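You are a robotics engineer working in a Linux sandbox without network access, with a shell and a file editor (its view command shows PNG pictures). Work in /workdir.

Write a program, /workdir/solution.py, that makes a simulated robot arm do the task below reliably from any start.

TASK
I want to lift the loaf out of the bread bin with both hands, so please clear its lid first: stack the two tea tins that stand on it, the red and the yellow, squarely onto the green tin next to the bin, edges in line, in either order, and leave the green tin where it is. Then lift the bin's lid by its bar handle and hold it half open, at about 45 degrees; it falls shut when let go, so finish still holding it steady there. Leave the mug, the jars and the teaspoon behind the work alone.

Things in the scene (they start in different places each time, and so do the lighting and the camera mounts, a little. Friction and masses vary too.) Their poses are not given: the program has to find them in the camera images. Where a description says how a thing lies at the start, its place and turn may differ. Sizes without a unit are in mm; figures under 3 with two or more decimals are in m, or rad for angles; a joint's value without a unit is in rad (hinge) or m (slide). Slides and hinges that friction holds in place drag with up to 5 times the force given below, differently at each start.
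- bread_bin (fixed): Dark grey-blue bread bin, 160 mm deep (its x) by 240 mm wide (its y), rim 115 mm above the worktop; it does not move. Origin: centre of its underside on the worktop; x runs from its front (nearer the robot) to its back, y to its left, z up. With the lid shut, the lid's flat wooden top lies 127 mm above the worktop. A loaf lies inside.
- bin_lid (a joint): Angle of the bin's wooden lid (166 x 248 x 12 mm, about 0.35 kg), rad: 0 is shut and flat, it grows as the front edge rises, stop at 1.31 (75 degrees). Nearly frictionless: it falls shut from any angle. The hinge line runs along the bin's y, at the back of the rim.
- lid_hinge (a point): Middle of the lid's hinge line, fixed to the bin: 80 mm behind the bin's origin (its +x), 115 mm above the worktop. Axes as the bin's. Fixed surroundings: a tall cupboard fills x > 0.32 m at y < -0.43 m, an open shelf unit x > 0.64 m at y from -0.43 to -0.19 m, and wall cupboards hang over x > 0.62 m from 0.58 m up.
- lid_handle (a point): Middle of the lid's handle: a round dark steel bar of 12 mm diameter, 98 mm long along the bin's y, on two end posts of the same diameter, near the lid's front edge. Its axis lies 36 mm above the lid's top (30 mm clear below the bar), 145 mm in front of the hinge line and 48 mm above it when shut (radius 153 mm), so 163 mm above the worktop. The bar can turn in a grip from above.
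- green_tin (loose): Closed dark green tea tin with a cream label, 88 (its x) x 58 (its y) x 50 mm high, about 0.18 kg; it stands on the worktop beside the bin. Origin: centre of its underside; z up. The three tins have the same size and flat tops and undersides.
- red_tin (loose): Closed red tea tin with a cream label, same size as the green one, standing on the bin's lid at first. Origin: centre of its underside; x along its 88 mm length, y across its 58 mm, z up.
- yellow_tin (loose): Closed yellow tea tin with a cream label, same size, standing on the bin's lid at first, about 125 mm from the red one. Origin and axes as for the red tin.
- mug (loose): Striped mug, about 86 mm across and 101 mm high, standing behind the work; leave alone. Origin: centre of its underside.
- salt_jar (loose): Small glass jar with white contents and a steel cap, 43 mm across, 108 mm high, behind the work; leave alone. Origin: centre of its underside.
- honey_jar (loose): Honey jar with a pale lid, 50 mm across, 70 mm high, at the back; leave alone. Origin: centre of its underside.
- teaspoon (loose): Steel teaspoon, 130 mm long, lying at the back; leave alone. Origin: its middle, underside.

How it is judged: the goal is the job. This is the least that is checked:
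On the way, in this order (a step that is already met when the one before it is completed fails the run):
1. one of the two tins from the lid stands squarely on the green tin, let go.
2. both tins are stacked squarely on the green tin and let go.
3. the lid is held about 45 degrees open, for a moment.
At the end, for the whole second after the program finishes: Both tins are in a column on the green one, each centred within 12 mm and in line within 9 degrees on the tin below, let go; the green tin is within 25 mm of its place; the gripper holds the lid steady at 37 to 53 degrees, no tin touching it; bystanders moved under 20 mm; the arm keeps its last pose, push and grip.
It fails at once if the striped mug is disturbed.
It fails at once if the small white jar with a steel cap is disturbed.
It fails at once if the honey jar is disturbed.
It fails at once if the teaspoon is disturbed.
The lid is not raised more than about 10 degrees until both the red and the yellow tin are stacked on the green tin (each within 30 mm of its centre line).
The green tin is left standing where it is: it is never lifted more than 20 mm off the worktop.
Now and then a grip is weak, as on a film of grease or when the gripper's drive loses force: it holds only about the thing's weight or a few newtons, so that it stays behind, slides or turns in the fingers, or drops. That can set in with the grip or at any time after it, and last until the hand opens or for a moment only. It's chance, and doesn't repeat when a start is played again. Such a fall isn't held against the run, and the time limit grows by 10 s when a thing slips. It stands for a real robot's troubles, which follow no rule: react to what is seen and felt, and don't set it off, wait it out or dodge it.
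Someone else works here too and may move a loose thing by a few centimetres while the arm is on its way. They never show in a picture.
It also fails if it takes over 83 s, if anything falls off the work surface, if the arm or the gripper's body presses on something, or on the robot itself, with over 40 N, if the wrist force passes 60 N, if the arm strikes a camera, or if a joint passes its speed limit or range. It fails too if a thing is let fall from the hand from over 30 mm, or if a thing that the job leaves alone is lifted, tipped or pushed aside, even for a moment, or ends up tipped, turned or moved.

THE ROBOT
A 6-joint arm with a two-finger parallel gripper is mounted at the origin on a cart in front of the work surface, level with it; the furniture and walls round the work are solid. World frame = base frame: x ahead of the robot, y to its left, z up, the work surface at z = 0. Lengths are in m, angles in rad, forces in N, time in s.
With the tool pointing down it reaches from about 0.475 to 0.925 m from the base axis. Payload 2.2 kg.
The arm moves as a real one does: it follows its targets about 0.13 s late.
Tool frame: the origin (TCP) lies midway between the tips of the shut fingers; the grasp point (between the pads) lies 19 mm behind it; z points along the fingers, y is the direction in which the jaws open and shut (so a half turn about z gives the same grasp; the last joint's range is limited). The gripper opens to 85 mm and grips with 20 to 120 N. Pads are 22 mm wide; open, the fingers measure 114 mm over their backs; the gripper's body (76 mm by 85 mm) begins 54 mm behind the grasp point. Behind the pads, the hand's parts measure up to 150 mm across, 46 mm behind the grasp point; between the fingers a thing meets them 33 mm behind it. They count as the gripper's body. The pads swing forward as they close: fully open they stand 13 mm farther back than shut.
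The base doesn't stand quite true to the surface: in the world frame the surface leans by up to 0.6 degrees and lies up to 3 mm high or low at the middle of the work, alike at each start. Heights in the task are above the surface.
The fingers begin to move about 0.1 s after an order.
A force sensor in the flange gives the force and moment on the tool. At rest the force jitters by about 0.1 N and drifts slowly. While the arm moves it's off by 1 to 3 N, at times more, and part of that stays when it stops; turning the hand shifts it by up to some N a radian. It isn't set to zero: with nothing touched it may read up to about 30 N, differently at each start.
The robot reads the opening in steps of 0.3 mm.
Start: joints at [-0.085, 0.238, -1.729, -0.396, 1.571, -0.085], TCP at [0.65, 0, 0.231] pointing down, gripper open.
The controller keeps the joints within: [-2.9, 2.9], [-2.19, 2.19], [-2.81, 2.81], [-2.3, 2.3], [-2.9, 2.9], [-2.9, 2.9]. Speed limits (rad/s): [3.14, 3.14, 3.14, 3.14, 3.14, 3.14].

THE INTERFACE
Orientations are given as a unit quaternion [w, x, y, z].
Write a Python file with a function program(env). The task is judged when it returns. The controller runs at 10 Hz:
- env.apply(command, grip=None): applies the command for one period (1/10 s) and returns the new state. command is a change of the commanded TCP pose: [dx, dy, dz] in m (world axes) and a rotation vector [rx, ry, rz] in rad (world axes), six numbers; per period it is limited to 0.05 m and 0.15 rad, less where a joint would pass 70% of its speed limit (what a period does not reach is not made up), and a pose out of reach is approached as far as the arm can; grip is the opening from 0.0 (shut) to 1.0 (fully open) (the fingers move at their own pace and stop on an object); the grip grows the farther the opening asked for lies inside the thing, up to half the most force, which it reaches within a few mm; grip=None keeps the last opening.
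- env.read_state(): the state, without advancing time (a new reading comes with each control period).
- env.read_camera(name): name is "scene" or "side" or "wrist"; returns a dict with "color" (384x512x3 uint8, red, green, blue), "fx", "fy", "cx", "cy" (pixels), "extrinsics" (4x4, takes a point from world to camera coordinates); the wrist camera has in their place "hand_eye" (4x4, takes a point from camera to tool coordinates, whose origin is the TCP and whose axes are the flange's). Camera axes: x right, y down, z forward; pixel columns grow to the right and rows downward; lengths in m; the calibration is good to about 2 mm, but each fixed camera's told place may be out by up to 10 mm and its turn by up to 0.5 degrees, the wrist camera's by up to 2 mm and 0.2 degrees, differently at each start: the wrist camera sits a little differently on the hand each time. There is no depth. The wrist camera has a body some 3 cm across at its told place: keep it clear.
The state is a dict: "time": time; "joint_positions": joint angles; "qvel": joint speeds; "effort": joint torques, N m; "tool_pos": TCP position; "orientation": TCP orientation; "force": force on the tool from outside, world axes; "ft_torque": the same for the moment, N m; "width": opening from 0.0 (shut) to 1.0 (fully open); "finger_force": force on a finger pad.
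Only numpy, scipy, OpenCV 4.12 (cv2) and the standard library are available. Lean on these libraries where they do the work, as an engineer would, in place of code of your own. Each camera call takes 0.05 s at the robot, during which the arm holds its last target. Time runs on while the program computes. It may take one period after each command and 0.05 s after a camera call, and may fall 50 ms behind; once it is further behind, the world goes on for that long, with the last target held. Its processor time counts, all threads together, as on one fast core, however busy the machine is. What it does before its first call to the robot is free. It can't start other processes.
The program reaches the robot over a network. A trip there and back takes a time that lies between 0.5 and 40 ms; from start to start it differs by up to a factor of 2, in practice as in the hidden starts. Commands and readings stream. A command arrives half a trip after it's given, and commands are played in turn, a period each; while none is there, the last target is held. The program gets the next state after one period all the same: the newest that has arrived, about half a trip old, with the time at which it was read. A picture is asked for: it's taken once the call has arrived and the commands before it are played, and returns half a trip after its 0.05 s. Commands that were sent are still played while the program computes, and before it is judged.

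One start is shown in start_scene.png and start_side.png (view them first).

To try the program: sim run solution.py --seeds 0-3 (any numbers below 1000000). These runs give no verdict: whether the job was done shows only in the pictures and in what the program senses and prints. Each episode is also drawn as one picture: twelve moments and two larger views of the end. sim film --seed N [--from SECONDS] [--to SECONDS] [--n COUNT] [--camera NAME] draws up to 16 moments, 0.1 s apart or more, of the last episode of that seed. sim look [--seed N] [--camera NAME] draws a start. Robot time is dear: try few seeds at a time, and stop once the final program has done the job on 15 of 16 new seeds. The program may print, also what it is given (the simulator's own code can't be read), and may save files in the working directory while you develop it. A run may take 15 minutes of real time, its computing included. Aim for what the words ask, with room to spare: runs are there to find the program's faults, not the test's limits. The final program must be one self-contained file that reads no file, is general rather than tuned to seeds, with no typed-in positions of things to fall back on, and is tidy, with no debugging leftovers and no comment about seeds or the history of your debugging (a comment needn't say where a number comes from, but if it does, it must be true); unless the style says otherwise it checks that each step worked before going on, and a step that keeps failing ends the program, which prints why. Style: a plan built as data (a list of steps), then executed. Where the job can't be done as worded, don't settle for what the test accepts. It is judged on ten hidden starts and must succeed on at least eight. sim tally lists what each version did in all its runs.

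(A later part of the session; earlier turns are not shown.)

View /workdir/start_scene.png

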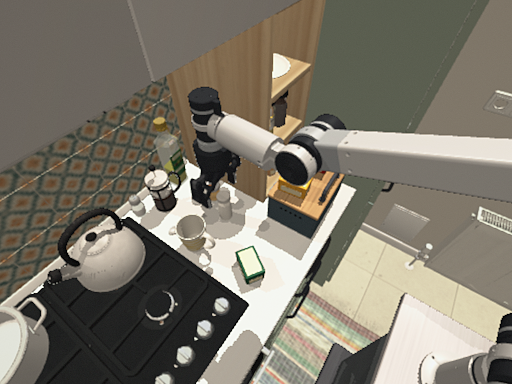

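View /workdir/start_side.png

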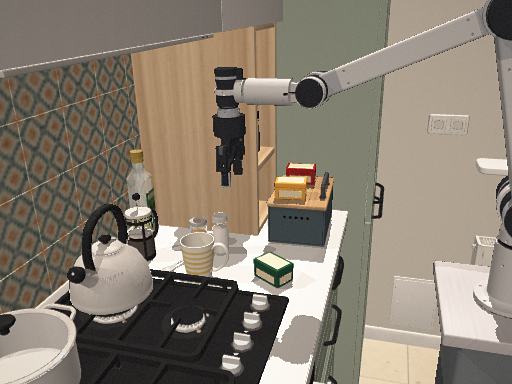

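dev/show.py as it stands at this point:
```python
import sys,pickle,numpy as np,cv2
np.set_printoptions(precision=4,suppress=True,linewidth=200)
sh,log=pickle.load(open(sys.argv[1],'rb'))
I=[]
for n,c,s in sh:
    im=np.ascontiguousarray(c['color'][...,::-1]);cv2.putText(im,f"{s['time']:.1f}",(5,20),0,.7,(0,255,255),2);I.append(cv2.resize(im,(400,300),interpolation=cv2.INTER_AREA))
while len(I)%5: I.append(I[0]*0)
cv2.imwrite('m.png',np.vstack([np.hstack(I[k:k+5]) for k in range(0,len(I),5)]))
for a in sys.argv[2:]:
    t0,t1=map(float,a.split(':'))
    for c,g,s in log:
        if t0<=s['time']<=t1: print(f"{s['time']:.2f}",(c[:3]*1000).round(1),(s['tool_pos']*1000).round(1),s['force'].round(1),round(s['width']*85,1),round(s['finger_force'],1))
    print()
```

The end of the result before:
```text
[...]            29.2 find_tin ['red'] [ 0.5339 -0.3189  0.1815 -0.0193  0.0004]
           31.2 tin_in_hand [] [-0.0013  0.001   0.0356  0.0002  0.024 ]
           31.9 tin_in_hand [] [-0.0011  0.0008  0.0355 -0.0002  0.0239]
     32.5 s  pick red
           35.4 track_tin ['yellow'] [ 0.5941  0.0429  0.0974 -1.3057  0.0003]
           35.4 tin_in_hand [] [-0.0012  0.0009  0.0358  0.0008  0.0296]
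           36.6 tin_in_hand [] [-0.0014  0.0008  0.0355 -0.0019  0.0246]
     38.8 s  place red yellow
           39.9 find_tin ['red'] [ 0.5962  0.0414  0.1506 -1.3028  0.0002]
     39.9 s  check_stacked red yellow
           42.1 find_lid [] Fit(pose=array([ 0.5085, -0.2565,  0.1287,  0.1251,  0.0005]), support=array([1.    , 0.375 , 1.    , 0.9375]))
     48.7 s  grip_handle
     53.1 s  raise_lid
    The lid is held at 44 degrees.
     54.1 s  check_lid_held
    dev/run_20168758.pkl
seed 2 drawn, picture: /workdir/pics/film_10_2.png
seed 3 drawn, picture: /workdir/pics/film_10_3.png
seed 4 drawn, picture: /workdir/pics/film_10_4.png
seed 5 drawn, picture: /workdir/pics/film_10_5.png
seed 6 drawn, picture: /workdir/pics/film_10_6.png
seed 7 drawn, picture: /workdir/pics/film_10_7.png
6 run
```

```bash
cd /workdir; python3 dev/show.py dev/run_20120086.pkl 31:39; python3 dev/show.py dev/run_20168758.pkl 6.2:9.6;  python3 dev/show.py dev/run_20129529.pkl
```

View /workdir/m.png

View /workdir/pics/film_10_3.png

```text
31.07 [0. 0. 0.] [ 440.9 -172.5  140.7] [ -1.  -10.9  -1.3] 40.0 0.0
31.17 [0. 0. 0.] [ 440.9 -172.5  140.7] [ -1.2 -10.6  -1.4] 40.0 0.0
31.27 [0. 0. 0.] [ 440.9 -172.5  140.7] [ -1.2 -10.7  -1.3] 29.3 0.0
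31.37 [0. 0. 0.] [ 440.9 -172.5  140.7] [ -1.  -10.8  -1.1] 22.9 0.0
31.47 [0. 0. 0.] [ 440.9 -172.5  140.7] [ -1.1 -10.8  -1.5] 21.9 0.0
31.57 [0. 0. 0.] [ 440.9 -172.5  140.7] [ -1.1 -10.6  -1.1] 20.9 0.0
31.67 [0. 0. 0.] [ 440.9 -172.5  140.7] [ -1.7 -11.   -1.4] 19.8 0.0
31.77 [0. 0. 0.] [ 440.9 -172.5  140.7] [ -1.3 -11.   -1.2] 18.8 0.0
31.87 [0. 0. 0.] [ 440.9 -172.5  140.7] [ -1.3 -10.7  -1.3] 18.2 0.0
31.97 [0. 0. 0.] [ 440.9 -172.5  140.7] [ -1.  -10.4  -1.1] 17.2 0.0
32.07 [0. 0. 0.] [ 440.9 -172.5  140.7] [ -1.3 -10.7  -1.2] 16.1 0.0
32.17 [0. 0. 0.] [ 440.9 -172.5  140.7] [ -1.6 -11.1  -1. ] 15.1 0.0
32.27 [0. 0. 0.] [ 440.8 -172.5  140.7] [ -2.8 -10.2   0.5] 14.1 0.9
32.37 [0. 0. 0.] [ 440.5 -172.6  140.5] [-13.6  -6.5   9.7] 13.1 6.4
32.47 [-0.3  0.   0. ] [ 440.2 -172.7  140.4] [-25.2  -2.4  20.9] 12.1 12.0
32.57 [-0.5  0.   0. ] [ 439.9 -172.7  140.4] [-25.2  -2.3  21.7] 11.4 20.3
32.67 [-0.5  0.   0. ] [ 439.9 -172.7  140.5] [-19.   -3.9  17.1] 10.8 43.0
32.77 [-0.4  0.   0. ] [ 439.8 -172.7  140.5] [-12.4  -6.8  12.3] 10.4 59.1
32.87 [-0.2  0.   0. ] [ 439.8 -172.7  140.6] [-7.  -8.8  8.9] 10.4 58.8
32.97 [-0.1  0.   0. ] [ 439.7 -172.6  140.6] [-4.3 -9.4  6.8] 10.4 58.7
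33.07 [-0.  0.  0.] [ 439.7 -172.6  140.6] [-3.1 -9.9  6.1] 10.4 58.6
33.17 [0. 0. 0.] [ 439.7 -172.6  140.6] [ -2.6 -10.1   5.5] 10.4 58.6
33.27 [0. 0. 0.] [ 439.7 -172.6  140.6] [ -2.4 -10.    5.4] 10.4 58.6
33.37 [0. 0. 0.] [ 439.8 -172.6  140.6] [ -2.3 -10.    5.4] 10.4 58.6
33.47 [0. 0. 0.] [ 439.7 -172.6  140.6] [ -2.5 -10.    5.5] 10.4 58.6
33.57 [0. 0. 0.] [ 439.7 -172.6  140.6] [ -2.8 -10.    5.3] 10.4 58.6
33.67 [0. 0. 0.] [ 439.7 -172.6  140.6] [ -2.6 -10.2   5.5] 10.4 58.6
33.77 [ 0.1 -0.   0.2] [ 439.7 -172.6  140.6] [ -2.5 -10.1   5.6] 10.4 58.6
33.87 [ 0.2 -0.   0.5] [ 439.7 -172.6  140.6] [ -1.4 -10.2   4. ] 10.4 58.5
33.97 [ 0.3 -0.   0.9] [ 439.7 -172.6  140.7] [  1.9 -11.7  -0.1] 10.4 58.3
34.07 [ 0.4 -0.   1.2] [ 439.6 -172.5  140.8] [ 12.4 -16.7  -7.8] 10.4 58.2
34.17 [ 0.5 -0.   1.1] [ 439.8 -172.5  141.3] [ 15.5 -18.8  -9.4] 10.4 58.2
34.27 [ 0.5 -0.   0.8] [ 440.  -172.4  142.1] [ 14.9 -17.9  -9.9] 10.4 58.2
34.37 [ 0.5 -0.   0.9] [ 440.2 -172.4  142.6] [ 13.8 -17.8 -10.5] 10.4 58.2
34.47 [ 0.6 -0.   1.1] [ 440.4 -172.4  143.2] [ 12.8 -17.5 -10.6] 10.4 58.2
34.57 [ 0.7 -0.   1.4] [ 440.6 -172.4  143.9] [ 12.2 -16.7 -10. ] 10.4 58.2
34.67 [ 0.8 -0.   1.6] [ 440.9 -172.4  144.8] [ 10.6 -16.  -10.1] 10.4 58.3
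34.77 [ 1.  -0.   2.1] [ 441.3 -172.3  145.9] [ 10.3 -16.3 -10.5] 10.4 58.2
34.87 [ 1.1 -0.   2.2] [ 441.8 -172.4  147.4] [  9.6 -15.9 -10.5] 10.4 58.2
34.97 [ 1.3 -0.   2.5] [ 442.4 -172.4  149. ] [  8.6 -14.7 -11.3] 10.4 58.2
35.07 [ 1.5 -0.   2.8] [ 443.1 -172.4  150.8] [  7.6 -14.6 -11.2] 10.4 58.1
35.17 [ 1.8 -0.   3.2] [ 443.9 -172.4  152.8] [  6.6 -15.2 -11.6] 10.4 58.2
35.27 [ 2.  -0.   3.4] [ 444.8 -172.3  155.1] [  3.3 -15.2 -11.6] 10.4 58.2
35.37 [ 2.1 -0.   3.5] [ 446.1 -172.3  157.8] [ -2.2 -13.   -8.7] 10.4 58.4
35.47 [ 2.2 -0.   3.6] [ 448.3 -172.3  162.3] [-13.   -9.1  -1.9] 10.4 58.9
35.57 [ 2.3 -0.   3.7] [ 450.4 -172.3  166.3] [-16.9  -9.   -0.2] 10.4 58.9
35.67 [ 2.1 -0.   3.3] [ 452.4 -172.3  169.9] [-21.1  -7.5   2.9] 10.4 59.1
35.77 [ 1.1 -0.   1.9] [ 454.5 -172.3  173.5] [-24.5  -5.7   4.5] 10.4 59.2
35.87 [ 0.4 -0.   0.9] [ 456.2 -172.4  176.2] [-23.5  -5.4   5.3] 10.4 59.1
35.97 [ 0.5 -0.   1. ] [ 457.2 -172.4  177.8] [-20.9  -5.3   4.1] 10.4 58.9
36.07 [ 1.1 -0.   1.8] [ 457.9 -172.4  178.9] [-18.7  -5.7   3.1] 10.4 58.7
36.17 [ 1.8 -0.   2.5] [ 458.9 -172.4  180.5] [-19.3  -6.1   2.5] 10.4 58.6
36.27 [ 1.8 -0.   2.4] [ 460.6 -172.4  182.9] [-19.2  -5.    3.3] 10.4 58.5
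36.37 [ 1.8 -0.   2.3] [ 462.6 -172.4  185.7] [-17.3  -6.5   2.7] 10.4 58.3
36.47 [ 2.4 -0.   2.8] [ 464.8 -172.4  188.7] [-10.6  -7.6  -2.3] 10.4 58.1
36.57 [ 3.2 -0.   3.4] [ 467.3 -172.4  192. ] [-9.7 -9.2 -4.4] 10.4 58.4
36.67 [ 3.3 -0.   3.2] [ 470.2 -172.4  195.4] [-12.2  -7.1   0.5] 10.4 58.7
36.77 [ 3.3 -0.   3.1] [ 473.5 -172.5  199.2] [-15.3  -5.9   2. ] 10.4 58.7
36.87 [ 3.2 -0.   3. ] [ 477.1 -172.5  202.9] [-18.8  -4.2   5.6] 10.4 58.7
36.97 [ 2.  -0.   1.9] [ 480.6 -172.5  206.5] [-15.6  -5.1   4.7] 10.4 58.4
37.07 [ 2.7 -0.   2.3] [ 483.3 -172.6  209.1] [-16.   -4.4   7. ] 10.4 58.6
37.17 [ 2.2 -0.   1.9] [ 485.9 -172.5  211.5] [-16.   -5.9   6.1] 10.4 58.5
37.27 [ 2.3 -0.   1.9] [ 488.4 -172.6  213.7] [-18.6  -5.    7.5] 10.4 58.5
37.37 [ 1.7 -0.   1.4] [ 490.9 -172.6  215.7] [-14.5  -5.9   4.7] 10.4 58.3
37.47 [ 2.7 -0.   2. ] [ 492.9 -172.6  217.4] [-16.6  -5.9   7.4] 10.4 58.5
37.57 [ 1.9 -0.   1.4] [ 495.4 -172.6  219.3] [-12.4  -7.1   4.2] 10.4 58.3
37.67 [ 2.6 -0.   1.7] [ 497.6 -172.6  221. ] [-15.1  -5.    5.2] 10.4 58.4
37.77 [ 2.2 -0.   1.5] [ 500.1 -172.7  222.8] [-13.6  -6.1   5.4] 10.4 58.3
37.87 [ 2.1 -0.   1.4] [ 502.5 -172.6  224.4] [-12.9  -6.6   5.2] 10.4 58.3
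37.97 [ 1.9 -0.   1.2] [ 504.7 -172.7  225.9] [-12.1  -6.7   5. ] 10.4 58.4
38.07 [ 1.6 -0.   1. ] [ 506.7 -172.7  227.2] [-11.7  -6.5   4.8] 10.4 58.4
38.17 [ 1.3 -0.   0.8] [ 508.5 -172.7  228.4] [-12.2  -6.2   4.9] 10.4 58.4
38.27 [ 1.  -0.   0.6] [ 509.9 -172.7  229.2] [-12.9  -7.4   4.9] 10.4 58.5
38.37 [ 0.7 -0.   0.5] [ 511.1 -172.7  229.9] [-10.9  -7.4   3.3] 10.4 58.2
38.47 [ 0.4 -0.   0.3] [ 511.8 -172.7  230.3] [-11.3  -7.9   3.8] 10.4 58.3
38.57 [ 0.1 -0.   0.1] [ 512.4 -172.7  230.7] [-11.6  -7.8   3.7] 10.4 58.3
38.67 [0. 0. 0.] [ 512.5 -172.7  230.8] [-11.9  -8.    3.3] 10.4 58.3
38.77 [0. 0. 0.] [ 512.5 -172.7  230.8] [-11.1  -7.9   3.1] 10.4 58.3
38.87 [0. 0. 0.] [ 512.6 -172.7  230.8] [-11.4  -7.7   3.4] 10.4 58.3
38.97 [0. 0. 0.] [ 512.6 -172.7  230.8] [-11.7  -7.7   3.2] 10.4 58.3

6.23 [0. 0. 0.] [ 519.8 -193.8  141.9] [ 0.5 -4.2  0.9] 80.1 0.0
6.33 [0. 0. 0.] [ 519.9 -193.8  141.2] [ 0.6 -4.1  1.5] 72.0 0.0
6.43 [0. 0. 0.] [ 519.9 -194.4  141.2] [ 1.7 -5.6  2.9] 57.9 1.3
6.53 [0. 0. 0.] [ 520.1 -194.7  141.5] [ 0.8 -4.7  2.8] 57.2 64.6
6.63 [0. 0. 0.] [ 520.1 -194.6  141.5] [ 1.3 -4.8  4.1] 57.2 64.6
6.82 [0. 0. 3.] [ 520.2 -194.5  141.5] [ 1.5 -5.4  4. ] 57.2 64.6
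6.92 [0. 0. 6.] [ 519.7 -194.   141.6] [ 2.5 -5.8  5.1] 57.2 65.0
7.02 [0. 0. 3.] [ 517.3 -192.4  142.3] [ 0.5 -4.  -2. ] 57.2 64.4
7.12 [0. 0. 0.] [ 517.8 -192.6  146.9] [ 1.2 -4.5 -0.8] 57.2 64.6
7.22 [0. 0. 0.] [ 518.9 -193.2  150.4] [ 1.1 -3.4 -0. ] 57.5 13.7
7.32 [0. 0. 0.] [ 519.1 -193.3  151.3] [ 1.2 -3.6 -1.4] 56.9 69.6
7.58 [ 1.1 -0.1  1.5] [ 519.8 -193.6  152.6] [ 0.7 -4.  -1.3] 56.9 69.6
7.67 [ 1.1 -0.1  1.5] [ 520.2 -194.   153.4] [ 1.6 -3.6 -1.1] 56.9 69.6
7.78 [0. 0. 0.] [ 521.3 -194.5  155.1] [ 1.2 -4.2 -1.2] 56.9 69.6
7.88 [0. 0. 0.] [ 521.8 -194.8  155.9] [ 1.2 -4.3 -1.1] 56.9 69.6
7.97 [ 0.  0. -1.] [ 521.9 -194.5  155.9] [ 0.7 -4.1 -1.3] 56.9 69.6
8.07 [ 0.  0. -1.] [ 522.  -194.4  155.9] [ 1.3 -4.2 -1.7] 56.9 69.6
8.18 [ 0.  0. -1.] [ 522.2 -194.3  156.1] [ 0.3 -4.4 -2.5] 56.9 69.6
8.28 [ 0.  0. -1.] [ 523.  -194.6  156.2] [ 0.7 -4.9 -2.5] 56.9 69.6
8.38 [ 0.  0. -1.] [ 523.6 -194.8  155.4] [ 1.4 -4.8 -1.6] 56.9 69.6
8.47 [ 0.  0. -1.] [ 523.1 -194.5  153.4] [ 1.  -4.6 -1.1] 56.9 69.6
8.57 [ 0.  0. -1.] [ 522.7 -194.3  151.5] [ 0.9 -4.9 -0.7] 56.9 69.6
8.68 [ 0.  0. -1.] [ 522.5 -194.2  150.1] [ 0.7 -4.2 -1.1] 56.9 69.6
8.78 [ 0.  0. -1.] [ 522.3 -194.1  148.8] [ 1.1 -4.7 -1. ] 56.9 69.6
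8.88 [ 0.  0. -1.] [ 522.5 -194.3  148.1] [ 1.1 -4.3  0.2] 56.9 70.0
8.97 [ 0.  0. -1.] [ 523.  -194.5  147.9] [ 0.2 -3.1  3.8] 56.9 70.4
9.07 [0. 0. 2.] [ 523.5 -194.7  147.7] [-1.1 -2.3  6.8] 56.9 70.8
9.18 [0. 0. 0.] [ 523.5 -194.7  147.7] [-1.2 -2.9  6.1] 56.9 70.8
9.28 [0. 0. 0.] [ 522.6 -194.3  146.6] [ 0.3 -4.2 -0.3] 64.9 0.0
9.38 [0. 0. 0.] [ 522.3 -194.1  146.4] [ 0.  -4.4  0.4] 72.0 0.0
9.47 [0. 0. 0.] [ 522.1 -194.1  146.2] [ 0.2 -4.3  0.9] 72.0 0.0
9.57 [0. 0. 0.] [ 522.1 -194.   146.2] [ 0.4 -3.8  0.6] 72.0 0.0
```

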